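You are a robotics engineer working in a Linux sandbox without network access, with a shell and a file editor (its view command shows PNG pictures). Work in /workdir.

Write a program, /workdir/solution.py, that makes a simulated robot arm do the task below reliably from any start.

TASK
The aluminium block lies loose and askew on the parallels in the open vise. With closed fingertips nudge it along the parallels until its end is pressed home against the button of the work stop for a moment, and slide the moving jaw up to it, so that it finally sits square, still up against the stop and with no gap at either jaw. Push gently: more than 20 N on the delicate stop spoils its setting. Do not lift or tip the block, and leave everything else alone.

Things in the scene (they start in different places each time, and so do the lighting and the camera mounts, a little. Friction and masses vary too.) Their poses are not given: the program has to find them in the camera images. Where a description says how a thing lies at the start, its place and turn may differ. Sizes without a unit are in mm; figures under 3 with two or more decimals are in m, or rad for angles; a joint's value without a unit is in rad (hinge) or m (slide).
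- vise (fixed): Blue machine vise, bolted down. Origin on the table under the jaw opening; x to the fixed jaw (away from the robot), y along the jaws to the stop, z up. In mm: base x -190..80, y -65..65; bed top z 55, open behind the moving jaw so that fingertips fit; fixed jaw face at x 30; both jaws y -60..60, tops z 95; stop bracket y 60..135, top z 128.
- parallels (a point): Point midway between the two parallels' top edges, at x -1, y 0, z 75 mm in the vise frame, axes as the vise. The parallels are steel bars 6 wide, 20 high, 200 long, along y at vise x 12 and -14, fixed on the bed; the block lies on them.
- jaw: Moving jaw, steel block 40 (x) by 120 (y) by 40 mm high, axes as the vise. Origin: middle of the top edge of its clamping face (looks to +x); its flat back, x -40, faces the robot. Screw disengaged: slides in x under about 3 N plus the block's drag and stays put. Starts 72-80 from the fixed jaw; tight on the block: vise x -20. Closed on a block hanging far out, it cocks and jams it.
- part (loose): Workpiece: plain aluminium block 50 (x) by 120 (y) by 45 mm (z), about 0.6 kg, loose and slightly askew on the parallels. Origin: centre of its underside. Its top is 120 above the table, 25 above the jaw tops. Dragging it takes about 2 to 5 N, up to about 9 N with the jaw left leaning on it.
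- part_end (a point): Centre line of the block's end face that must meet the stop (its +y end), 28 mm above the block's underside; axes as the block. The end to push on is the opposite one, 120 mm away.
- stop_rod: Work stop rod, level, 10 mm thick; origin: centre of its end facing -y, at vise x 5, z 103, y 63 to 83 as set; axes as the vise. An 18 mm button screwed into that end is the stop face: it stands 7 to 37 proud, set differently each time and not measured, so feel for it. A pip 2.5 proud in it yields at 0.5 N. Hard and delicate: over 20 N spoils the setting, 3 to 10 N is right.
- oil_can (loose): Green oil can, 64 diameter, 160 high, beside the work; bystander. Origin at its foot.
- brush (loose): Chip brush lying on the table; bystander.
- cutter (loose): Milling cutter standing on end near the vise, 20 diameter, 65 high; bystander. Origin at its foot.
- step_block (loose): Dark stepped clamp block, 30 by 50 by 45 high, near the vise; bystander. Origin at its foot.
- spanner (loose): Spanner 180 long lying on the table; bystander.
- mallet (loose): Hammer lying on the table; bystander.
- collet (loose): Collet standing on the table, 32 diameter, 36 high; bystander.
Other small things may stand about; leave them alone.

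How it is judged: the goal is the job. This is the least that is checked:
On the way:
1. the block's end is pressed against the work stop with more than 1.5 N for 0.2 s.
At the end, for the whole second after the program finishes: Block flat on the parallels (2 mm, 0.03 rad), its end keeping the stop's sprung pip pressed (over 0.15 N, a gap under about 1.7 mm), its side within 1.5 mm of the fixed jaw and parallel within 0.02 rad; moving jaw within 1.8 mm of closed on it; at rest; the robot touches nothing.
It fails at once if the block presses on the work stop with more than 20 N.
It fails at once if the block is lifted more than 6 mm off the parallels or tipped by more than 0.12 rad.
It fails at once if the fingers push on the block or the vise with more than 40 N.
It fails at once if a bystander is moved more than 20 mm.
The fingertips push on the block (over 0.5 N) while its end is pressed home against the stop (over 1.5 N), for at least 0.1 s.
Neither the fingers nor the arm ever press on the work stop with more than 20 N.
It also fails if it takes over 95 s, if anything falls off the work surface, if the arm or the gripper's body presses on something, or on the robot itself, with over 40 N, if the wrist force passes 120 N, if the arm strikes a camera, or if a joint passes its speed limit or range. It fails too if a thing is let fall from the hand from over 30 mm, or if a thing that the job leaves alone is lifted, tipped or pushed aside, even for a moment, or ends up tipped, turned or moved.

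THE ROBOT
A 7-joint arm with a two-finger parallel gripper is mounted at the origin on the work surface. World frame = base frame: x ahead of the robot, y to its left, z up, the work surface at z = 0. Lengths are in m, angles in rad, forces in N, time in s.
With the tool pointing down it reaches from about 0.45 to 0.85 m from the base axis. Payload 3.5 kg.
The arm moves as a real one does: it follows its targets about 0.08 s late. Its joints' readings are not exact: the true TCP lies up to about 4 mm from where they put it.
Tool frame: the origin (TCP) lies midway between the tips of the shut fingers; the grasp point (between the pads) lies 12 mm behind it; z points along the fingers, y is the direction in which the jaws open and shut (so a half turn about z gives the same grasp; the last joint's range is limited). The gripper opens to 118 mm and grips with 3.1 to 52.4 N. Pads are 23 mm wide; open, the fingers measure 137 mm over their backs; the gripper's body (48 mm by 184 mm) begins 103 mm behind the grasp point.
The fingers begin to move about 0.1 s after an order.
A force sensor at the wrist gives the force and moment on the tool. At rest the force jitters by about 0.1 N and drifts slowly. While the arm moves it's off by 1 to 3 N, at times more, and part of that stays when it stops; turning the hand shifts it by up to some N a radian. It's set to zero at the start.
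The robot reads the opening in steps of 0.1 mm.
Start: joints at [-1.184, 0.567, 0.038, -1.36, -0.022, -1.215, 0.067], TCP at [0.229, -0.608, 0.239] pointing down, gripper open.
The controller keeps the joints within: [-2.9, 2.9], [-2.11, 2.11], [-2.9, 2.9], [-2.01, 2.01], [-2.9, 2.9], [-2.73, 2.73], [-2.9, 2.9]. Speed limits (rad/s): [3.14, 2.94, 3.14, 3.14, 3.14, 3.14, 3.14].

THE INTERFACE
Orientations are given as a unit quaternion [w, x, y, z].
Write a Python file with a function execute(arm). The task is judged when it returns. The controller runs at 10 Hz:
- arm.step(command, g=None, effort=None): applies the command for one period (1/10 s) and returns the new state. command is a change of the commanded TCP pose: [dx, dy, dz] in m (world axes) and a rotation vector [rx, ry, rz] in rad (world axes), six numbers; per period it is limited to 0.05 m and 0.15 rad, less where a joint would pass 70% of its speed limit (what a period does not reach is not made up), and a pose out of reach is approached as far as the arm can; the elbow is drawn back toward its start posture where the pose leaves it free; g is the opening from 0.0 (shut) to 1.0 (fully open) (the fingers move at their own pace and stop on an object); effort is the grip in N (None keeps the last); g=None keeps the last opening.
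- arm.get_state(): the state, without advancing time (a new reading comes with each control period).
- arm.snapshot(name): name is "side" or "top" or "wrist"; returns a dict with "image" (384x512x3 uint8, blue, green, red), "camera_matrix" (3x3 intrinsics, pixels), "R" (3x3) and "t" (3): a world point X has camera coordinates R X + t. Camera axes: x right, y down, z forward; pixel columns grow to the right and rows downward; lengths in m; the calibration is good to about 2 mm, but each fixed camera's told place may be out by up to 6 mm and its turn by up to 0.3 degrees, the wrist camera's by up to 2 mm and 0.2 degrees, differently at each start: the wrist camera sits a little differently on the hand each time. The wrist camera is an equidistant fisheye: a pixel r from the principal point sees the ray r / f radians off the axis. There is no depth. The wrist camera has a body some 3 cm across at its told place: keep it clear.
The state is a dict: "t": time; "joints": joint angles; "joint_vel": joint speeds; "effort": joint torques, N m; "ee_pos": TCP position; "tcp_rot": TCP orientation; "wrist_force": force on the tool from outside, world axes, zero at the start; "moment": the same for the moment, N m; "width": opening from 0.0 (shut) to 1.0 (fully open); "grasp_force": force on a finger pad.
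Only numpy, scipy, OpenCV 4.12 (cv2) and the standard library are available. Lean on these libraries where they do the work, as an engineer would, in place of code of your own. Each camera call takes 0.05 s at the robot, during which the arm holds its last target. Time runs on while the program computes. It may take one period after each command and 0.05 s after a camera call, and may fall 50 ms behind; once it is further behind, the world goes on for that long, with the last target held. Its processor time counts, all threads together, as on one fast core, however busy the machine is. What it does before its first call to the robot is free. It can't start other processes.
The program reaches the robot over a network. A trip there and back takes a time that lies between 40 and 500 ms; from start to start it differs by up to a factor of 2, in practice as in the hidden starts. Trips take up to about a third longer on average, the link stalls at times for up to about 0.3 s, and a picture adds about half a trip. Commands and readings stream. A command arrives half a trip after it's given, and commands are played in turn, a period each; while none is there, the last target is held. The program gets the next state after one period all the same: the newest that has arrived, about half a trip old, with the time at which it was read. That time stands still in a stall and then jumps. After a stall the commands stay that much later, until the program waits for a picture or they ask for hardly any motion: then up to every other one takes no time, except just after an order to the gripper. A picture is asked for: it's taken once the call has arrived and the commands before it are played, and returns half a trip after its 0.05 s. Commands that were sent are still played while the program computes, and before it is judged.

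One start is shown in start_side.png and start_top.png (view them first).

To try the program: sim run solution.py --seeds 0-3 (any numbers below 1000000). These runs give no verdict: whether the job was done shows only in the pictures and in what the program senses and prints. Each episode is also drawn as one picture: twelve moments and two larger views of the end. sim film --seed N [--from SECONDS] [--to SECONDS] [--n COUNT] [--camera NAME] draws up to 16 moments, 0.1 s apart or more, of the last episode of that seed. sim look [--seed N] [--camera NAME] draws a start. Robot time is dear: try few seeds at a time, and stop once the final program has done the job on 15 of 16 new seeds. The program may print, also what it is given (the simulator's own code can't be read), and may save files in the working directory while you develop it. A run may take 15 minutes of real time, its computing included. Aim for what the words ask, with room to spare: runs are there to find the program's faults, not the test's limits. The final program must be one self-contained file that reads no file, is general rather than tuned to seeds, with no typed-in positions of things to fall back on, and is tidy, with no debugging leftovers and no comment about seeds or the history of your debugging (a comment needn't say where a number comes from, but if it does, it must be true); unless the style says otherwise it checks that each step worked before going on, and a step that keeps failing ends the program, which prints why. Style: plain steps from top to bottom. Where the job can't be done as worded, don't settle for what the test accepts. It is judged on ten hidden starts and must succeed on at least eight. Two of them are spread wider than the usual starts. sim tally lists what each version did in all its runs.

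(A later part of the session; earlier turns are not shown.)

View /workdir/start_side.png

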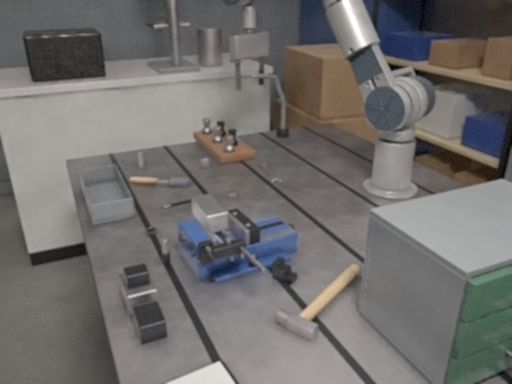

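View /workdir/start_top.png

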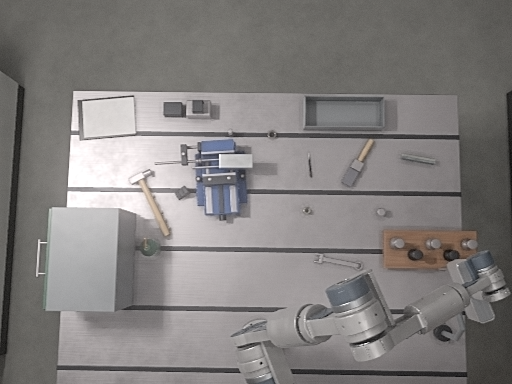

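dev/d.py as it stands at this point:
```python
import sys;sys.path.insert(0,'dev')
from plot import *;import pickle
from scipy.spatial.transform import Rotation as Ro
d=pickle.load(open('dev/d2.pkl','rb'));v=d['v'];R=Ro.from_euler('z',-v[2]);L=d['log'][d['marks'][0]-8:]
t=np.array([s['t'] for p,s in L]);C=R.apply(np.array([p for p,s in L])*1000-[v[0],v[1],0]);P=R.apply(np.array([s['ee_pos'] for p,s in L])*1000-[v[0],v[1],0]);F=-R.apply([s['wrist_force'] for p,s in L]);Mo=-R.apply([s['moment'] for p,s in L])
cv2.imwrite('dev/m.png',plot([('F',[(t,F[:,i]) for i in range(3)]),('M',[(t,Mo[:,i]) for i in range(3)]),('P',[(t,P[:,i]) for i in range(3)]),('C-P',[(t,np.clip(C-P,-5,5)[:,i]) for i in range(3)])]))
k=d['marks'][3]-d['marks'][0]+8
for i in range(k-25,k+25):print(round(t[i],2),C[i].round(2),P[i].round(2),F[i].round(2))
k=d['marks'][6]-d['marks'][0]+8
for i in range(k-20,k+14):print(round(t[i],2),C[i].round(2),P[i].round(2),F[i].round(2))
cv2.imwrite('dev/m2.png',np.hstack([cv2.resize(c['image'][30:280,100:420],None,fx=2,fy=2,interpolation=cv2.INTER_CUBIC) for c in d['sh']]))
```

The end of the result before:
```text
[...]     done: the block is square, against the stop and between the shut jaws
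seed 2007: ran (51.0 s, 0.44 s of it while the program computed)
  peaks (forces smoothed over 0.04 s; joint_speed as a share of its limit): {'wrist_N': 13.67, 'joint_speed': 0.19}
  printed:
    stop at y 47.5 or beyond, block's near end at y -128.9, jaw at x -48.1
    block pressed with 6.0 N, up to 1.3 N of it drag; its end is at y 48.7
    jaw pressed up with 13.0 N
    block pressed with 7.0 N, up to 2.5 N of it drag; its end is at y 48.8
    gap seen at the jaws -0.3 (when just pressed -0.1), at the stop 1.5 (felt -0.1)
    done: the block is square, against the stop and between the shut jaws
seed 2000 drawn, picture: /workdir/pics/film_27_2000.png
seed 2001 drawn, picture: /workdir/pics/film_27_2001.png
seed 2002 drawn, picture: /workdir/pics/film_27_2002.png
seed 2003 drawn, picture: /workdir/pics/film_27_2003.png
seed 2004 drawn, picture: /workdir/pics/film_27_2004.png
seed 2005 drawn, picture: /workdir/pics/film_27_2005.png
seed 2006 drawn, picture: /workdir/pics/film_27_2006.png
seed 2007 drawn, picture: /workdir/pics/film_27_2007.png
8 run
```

```bash
cd /workdir; sim run solution.py --seeds 2008-2015 | tee dev/f2.txt; python3 - <<'E'
import cv2,numpy as np,re
fs=re.findall(r'picture: (\S+)',open('dev/f1.txt').read()+open('dev/f2.txt').read())
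ims=[cv2.imread(f) for f in fs]
a=[cv2.resize(i[735:955,150:440],None,fx=1.7,fy=1.7,interpolation=cv2.INTER_CUBIC) for i in ims]
cv2.imwrite('dev/m.png',np.vstack([np.hstack(a[k:k+4]) for k in range(0,16,4)]))
b=[np.hstack([i[40:225,30:280],i[490:675,930:1180]]) for i in ims]
cv2.imwrite('dev/m2.png',cv2.resize(np.vstack([np.hstack(b[k:k+3]+[np.zeros_like(b[0])]*(3-len(b[k:k+3]))) for k in range(0,16,3)]),None,fx=1.35,fy=1.35,interpolation=cv2.INTER_CUBIC))
E
sim tally
```

View /workdir/dev/m.png

View /workdir/dev/m2.png

```text
seed 2008: ran (48.65 s, 0.41 s of it while the program computed)
  peaks (forces smoothed over 0.04 s; joint_speed as a share of its limit): {'wrist_N': 14.59, 'joint_speed': 0.2}
  printed:
    stop at y 53.5 or beyond, block's near end at y -143.0, jaw at x -49.1
    block pressed with 7.4 N, up to 1.2 N of it drag; its end is at y 53.3
    jaw pressed up with 12.6 N
    block pressed with 8.4 N, up to 2.5 N of it drag; its end is at y 53.4
    gap seen at the jaws 0.3 (when just pressed -0.1), at the stop 0.3 (felt -0.1)
    done: the block is square, against the stop and between the shut jaws
seed 2009: ran (49.89 s, 0.47 s of it while the program computed)
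  peaks (forces smoothed over 0.04 s; joint_speed as a share of its limit): {'wrist_N': 16.23, 'joint_speed': 0.2}
  printed:
    stop at y 39.5 or beyond, block's near end at y -128.1, jaw at x -48.3
    block pressed with 6.0 N, up to 1.3 N of it drag; its end is at y 40.6
    jaw pressed up with 12.7 N
    block pressed with 7.3 N, up to 2.5 N of it drag; its end is at y 40.7
    gap seen at the jaws 0.3 (when just pressed 0.3), at the stop 0.8 (felt -0.2)
    done: the block is square, against the stop and between the shut jaws
seed 2010: ran (50.21 s, 0.33 s of it while the program computed)
  peaks (forces smoothed over 0.04 s; joint_speed as a share of its limit): {'wrist_N': 13.41, 'joint_speed': 0.2}
  printed:
    stop at y 43.5 or beyond, block's near end at y -139.6, jaw at x -43.6
    block pressed with 6.5 N, up to 0.8 N of it drag; its end is at y 44.3
    jaw pressed up with 11.7 N
    block pressed with 5.9 N, up to 1.7 N of it drag; its end is at y 44.3
    gap seen at the jaws 0.1 (when just pressed 0.2), at the stop 1.4 (felt -0.1)
    done: the block is square, against the stop and between the shut jaws
seed 2011: ran (50.02 s, 0.38 s of it while the program computed)
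  peaks (forces smoothed over 0.04 s; joint_speed as a share of its limit): {'wrist_N': 13.11, 'joint_speed': 0.21}
  printed:
    stop at y 43.5 or beyond, block's near end at y -143.4, jaw at x -45.4
    block pressed with 6.7 N, up to 1.4 N of it drag; its end is at y 44.6
    jaw pressed up with 12.5 N
    block pressed with 8.0 N, up to 2.8 N of it drag; its end is at y 44.7
    gap seen at the jaws 0.1 (when just pressed 0.1), at the stop 0.4 (felt -0.1)
    done: the block is square, against the stop and between the shut jaws
seed 2012: ran (81.48 s, 0.45 s of it while the program computed)
  peaks (forces smoothed over 0.04 s; joint_speed as a share of its limit): {'wrist_N': 18.81, 'joint_speed': 0.21}
  printed:
    stop at y 52.0 or beyond, block's near end at y -137.6, jaw at x -40.4
    block pressed with 5.9 N, up to 0.9 N of it drag; its end is at y 63.7
    jaw pressed up with 11.1 N
    block pressed with 6.5 N, up to 1.7 N of it drag; its end is at y 62.0
    gap seen at the jaws 8.9 (when just pressed 9.1), at the stop -2.9 (felt 1.7)
    jaw pressed up with 13.2 N
    block pressed with 8.3 N, up to 3.7 N of it drag; its end is at y 62.1
    gap seen at the jaws 8.2 (when just pressed 8.5), at the stop -3.4 (felt 1.6)
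    stopped: a gap remains at the jaws
seed 2013: ran (50.38 s, 0.47 s of it while the program computed)
  peaks (forces smoothed over 0.04 s; joint_speed as a share of its limit): {'wrist_N': 14.44, 'joint_speed': 0.19}
  printed:
    stop at y 52.0 or beyond, block's near end at y -125.6, jaw at x -43.7
    block pressed with 5.8 N, up to 1.1 N of it drag; its end is at y 51.5
    jaw pressed up with 12.4 N
    block pressed with 6.8 N, up to 2.2 N of it drag; its end is at y 51.6
    gap seen at the jaws -0.1 (when just pressed -0.2), at the stop 2.1 (felt -0.1)
    done: the block is square, against the stop and between the shut jaws
seed 2014: ran (50.29 s, 0.43 s of it while the program computed)
  peaks (forces smoothed over 0.04 s; joint_speed as a share of its limit): {'wrist_N': 17.34, 'joint_speed': 0.2}
  printed:
    stop at y 56.5 or beyond, block's near end at y -129.0, jaw at x -43.4
    block pressed with 6.3 N, up to 1.6 N of it drag; its end is at y 57.3
    jaw pressed up with 13.1 N
    block pressed with 8.1 N, up to 3.2 N of it drag; its end is at y 57.5
    gap seen at the jaws -0.4 (when just pressed -0.5), at the stop 1.8 (felt -0.2)
    done: the block is square, against the stop and between the shut jaws
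seed 2015: ran (54.65 s, 0.44 s of it while the program computed)
  peaks (forces smoothed over 0.04 s; joint_speed as a share of its limit): {'wrist_N': 14.5, 'joint_speed': 0.21}
  printed:
    stop at y 39.5 or beyond, block's near end at y -138.5, jaw at x -50.0
    block pressed with 6.9 N, up to 1.2 N of it drag; its end is at y 39.1
    jaw pressed up with 12.9 N
    block pressed with 8.2 N, up to 2.5 N of it drag; its end is at y 39.2
    gap seen at the jaws 0.6 (when just pressed 0.6), at the stop -0.8 (felt -0.1)
    done: the block is square, against the stop and between the shut jaws
seed 2008 drawn, picture: /workdir/pics/film_35_2008.png
seed 2009 drawn, picture: /workdir/pics/film_35_2009.png
seed 2010 drawn, picture: /workdir/pics/film_35_2010.png
seed 2011 drawn, picture: /workdir/pics/film_35_2011.png
seed 2012 drawn, picture: /workdir/pics/film_35_2012.png
seed 2013 drawn, picture: /workdir/pics/film_35_2013.png
seed 2014 drawn, picture: /workdir/pics/film_35_2014.png
seed 2015 drawn, picture: /workdir/pics/film_35_2015.png
8 run
version 1, dev/p0.py: 1 runs, on seeds 0; peak wrist force 0 N, highest fall 0 mm, largest shift of a thing to be left alone 0 mm
version 2, dev/p1.py: 3 runs, on seeds 0-1,6; peak wrist force 2 N, highest fall 0 mm, largest shift of a thing to be left alone 0 mm
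version 3, dev/p2.py: 1 runs, on seeds 0; peak wrist force 21 N, highest fall 0 mm, largest shift of a thing to be left alone 0 mm
version 4, dev/logged.py: 3 runs, on seeds 1-3; peak wrist force 19 N, highest fall 0 mm, largest shift of a thing to be left alone 0 mm
version 5, dev/logged.py: 6 runs, on seeds 4-9; peak wrist force 18 N, highest fall 0 mm, largest shift of a thing to be left alone 0 mm
version 6, dev/logged.py: 5 runs, on seeds 101,132,145,151,153; peak wrist force 19 N, highest fall 0 mm, largest shift of a thing to be left alone 0 mm
version 7, solution.py as it stands: 16 runs, on seeds 2000-2015; peak wrist force 19 N, highest fall 0 mm, largest shift of a thing to be left alone 0 mm
```

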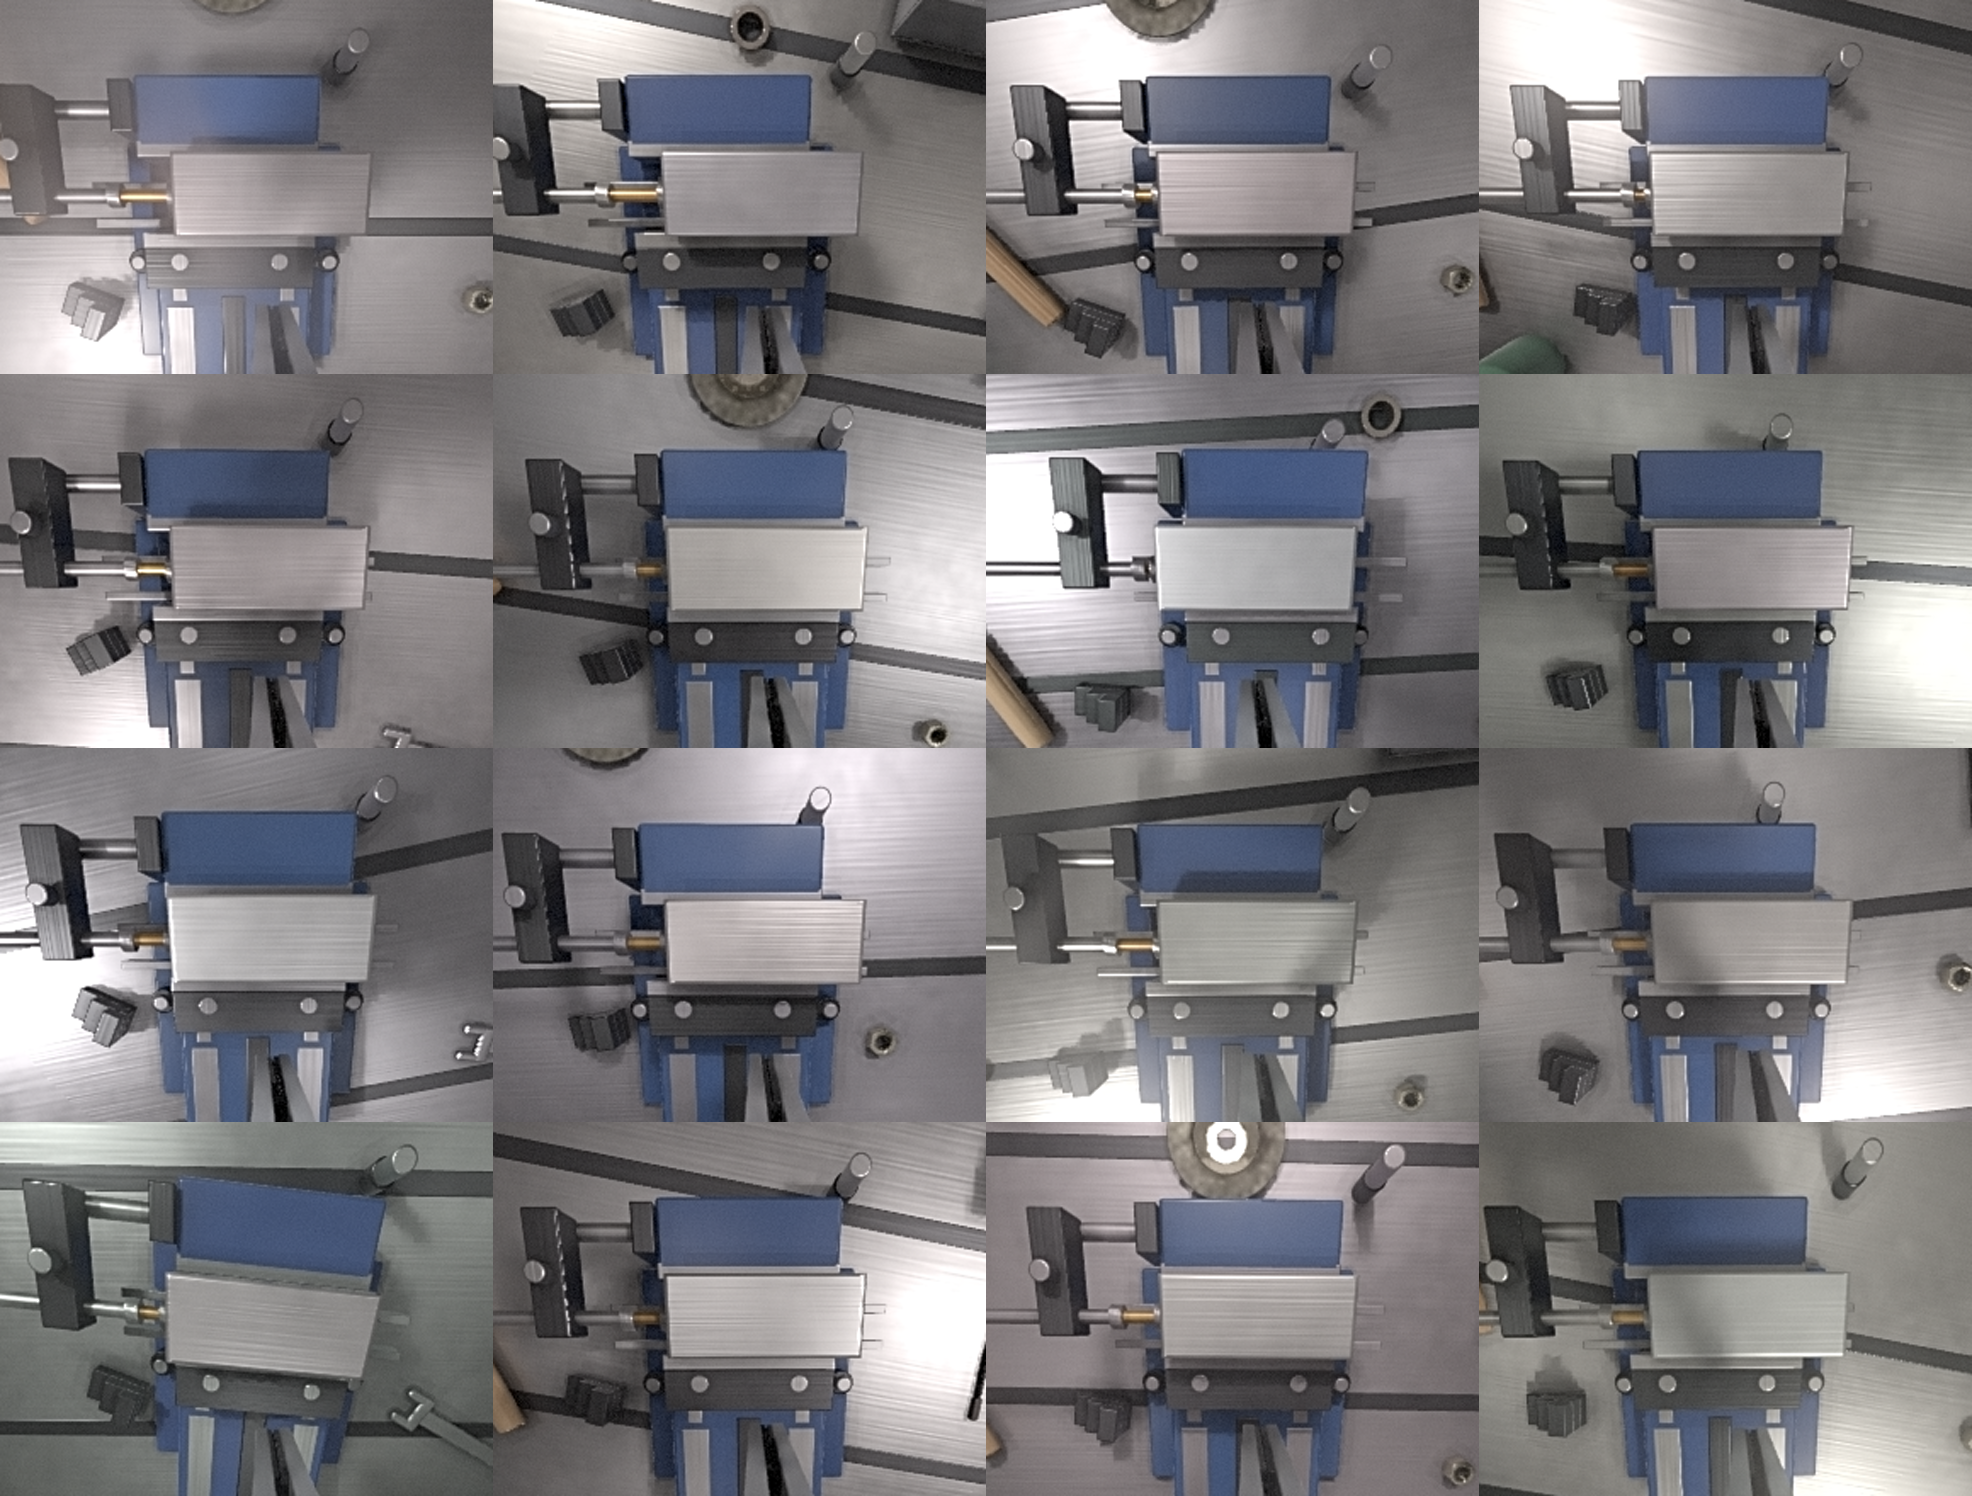

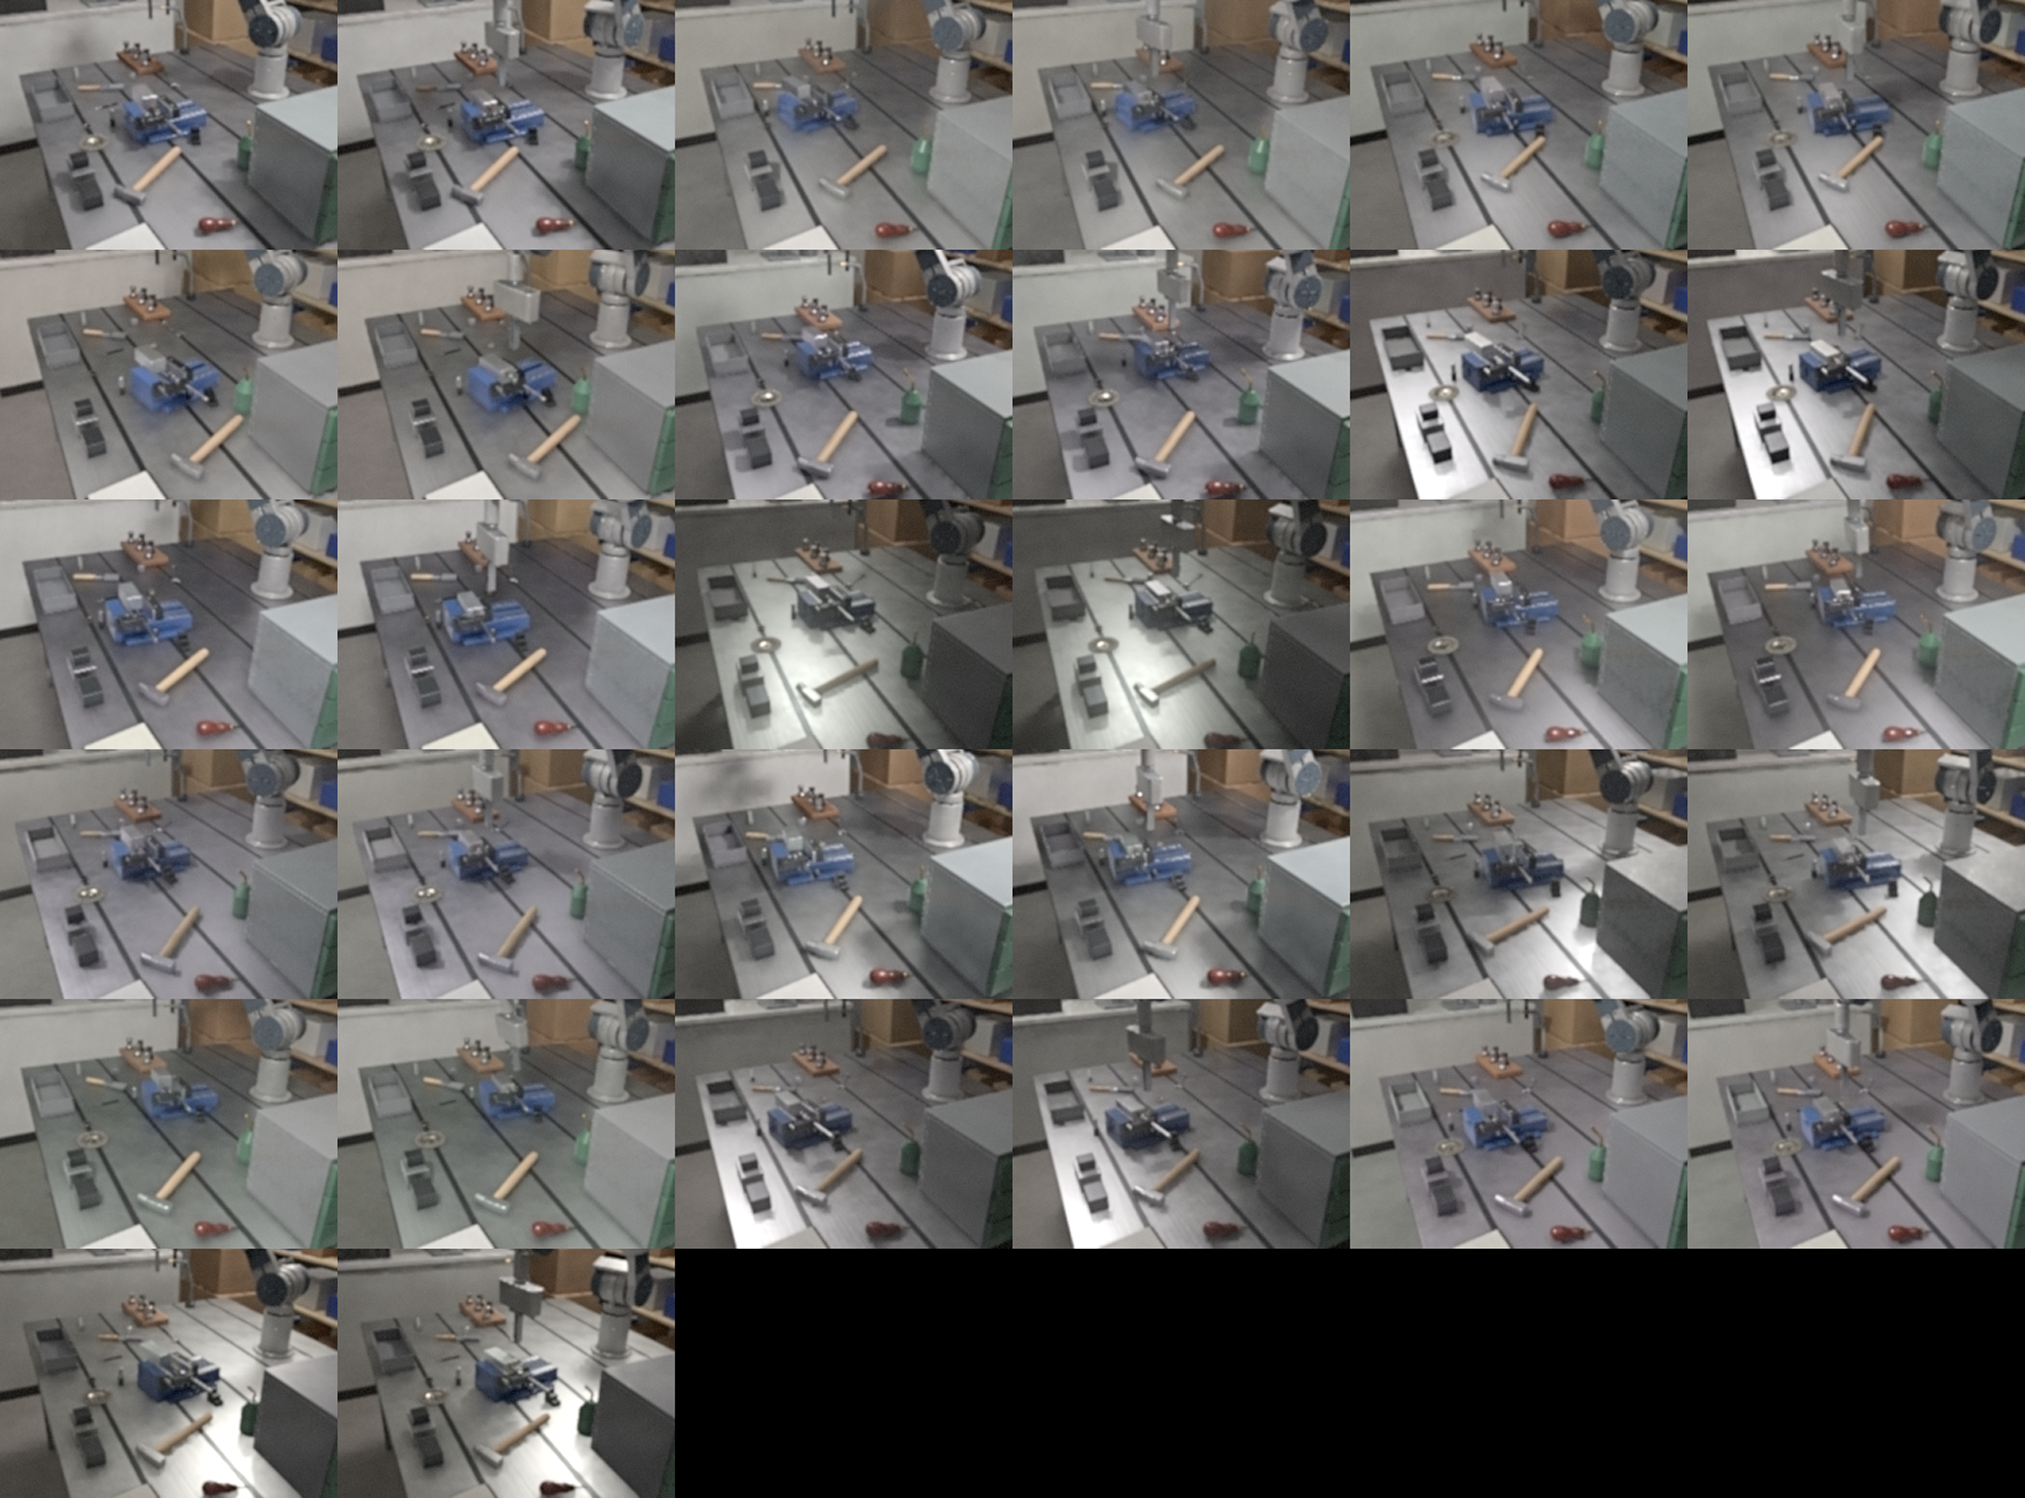

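```bash
cd /workdir; sim film --seed 2012 --from 5 --to 81 --n 12 --camera wrist | tee dev/o.txt; cp $(grep -o '/workdir/pics/[^ ]*png' dev/o.txt | tail -1) dev/m.png; python3 -c "
import cv2
i=cv2.imread('pics/film_35_2012.png');cv2.imwrite('dev/m2.png',cv2.resize(i[745:945,160:430],None,fx=5,fy=5,interpolation=cv2.INTER_CUBIC))"
```

View /workdir/dev/m.png

View /workdir/dev/m2.png

```text
picture: /workdir/pics/part_0_2012.png
```

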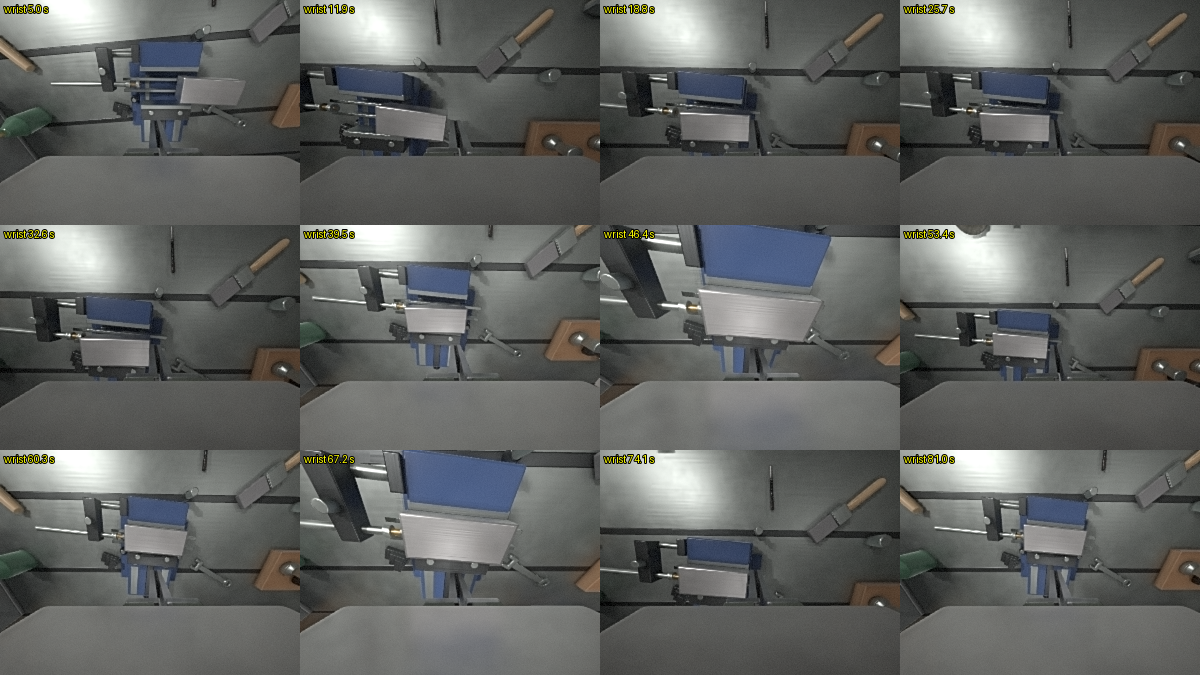

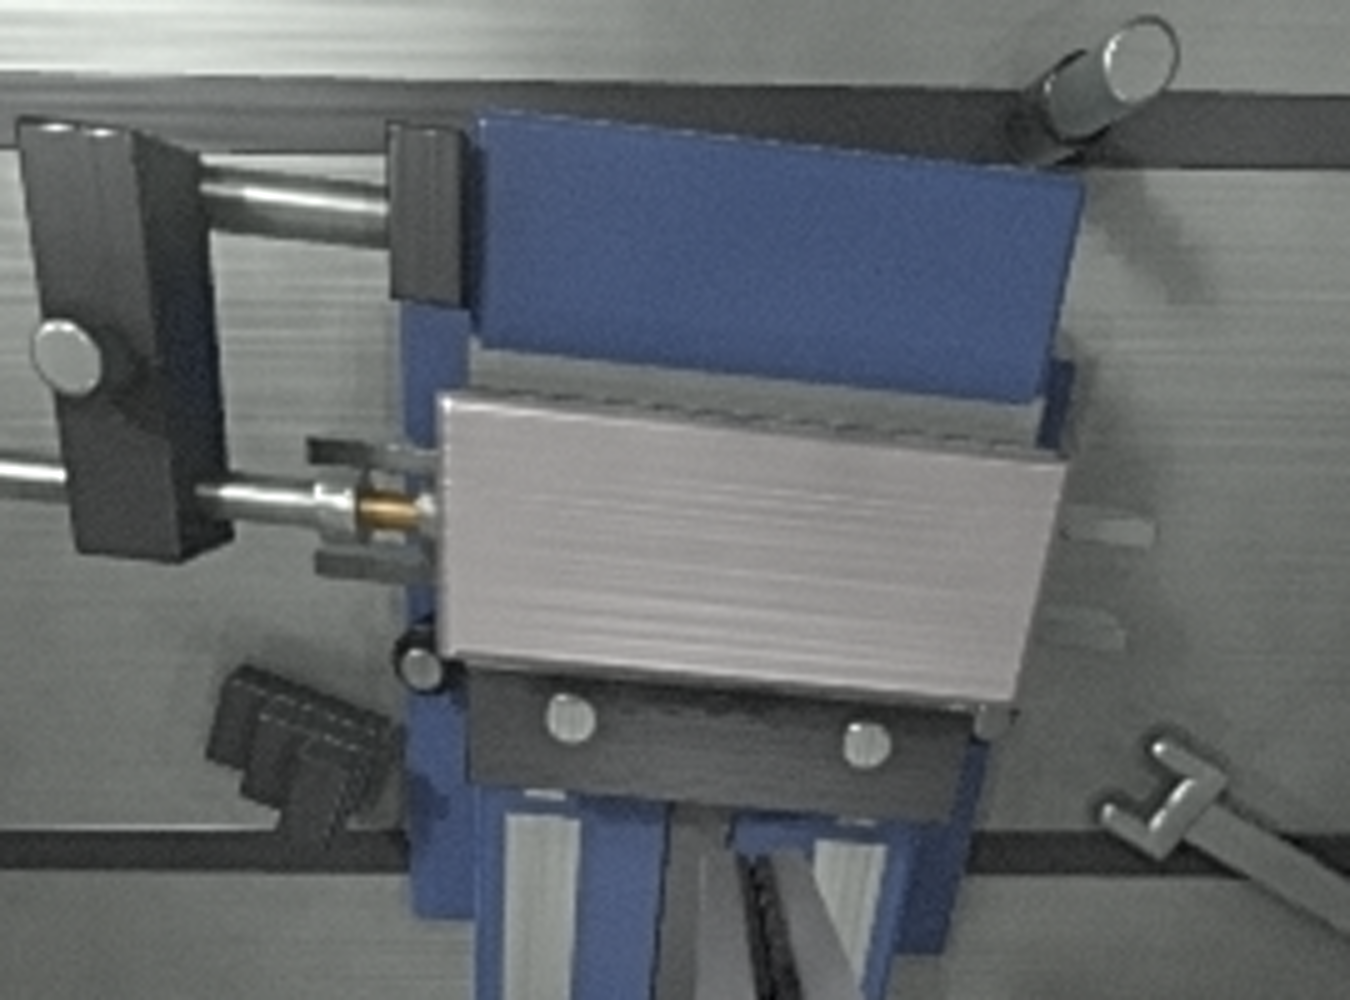

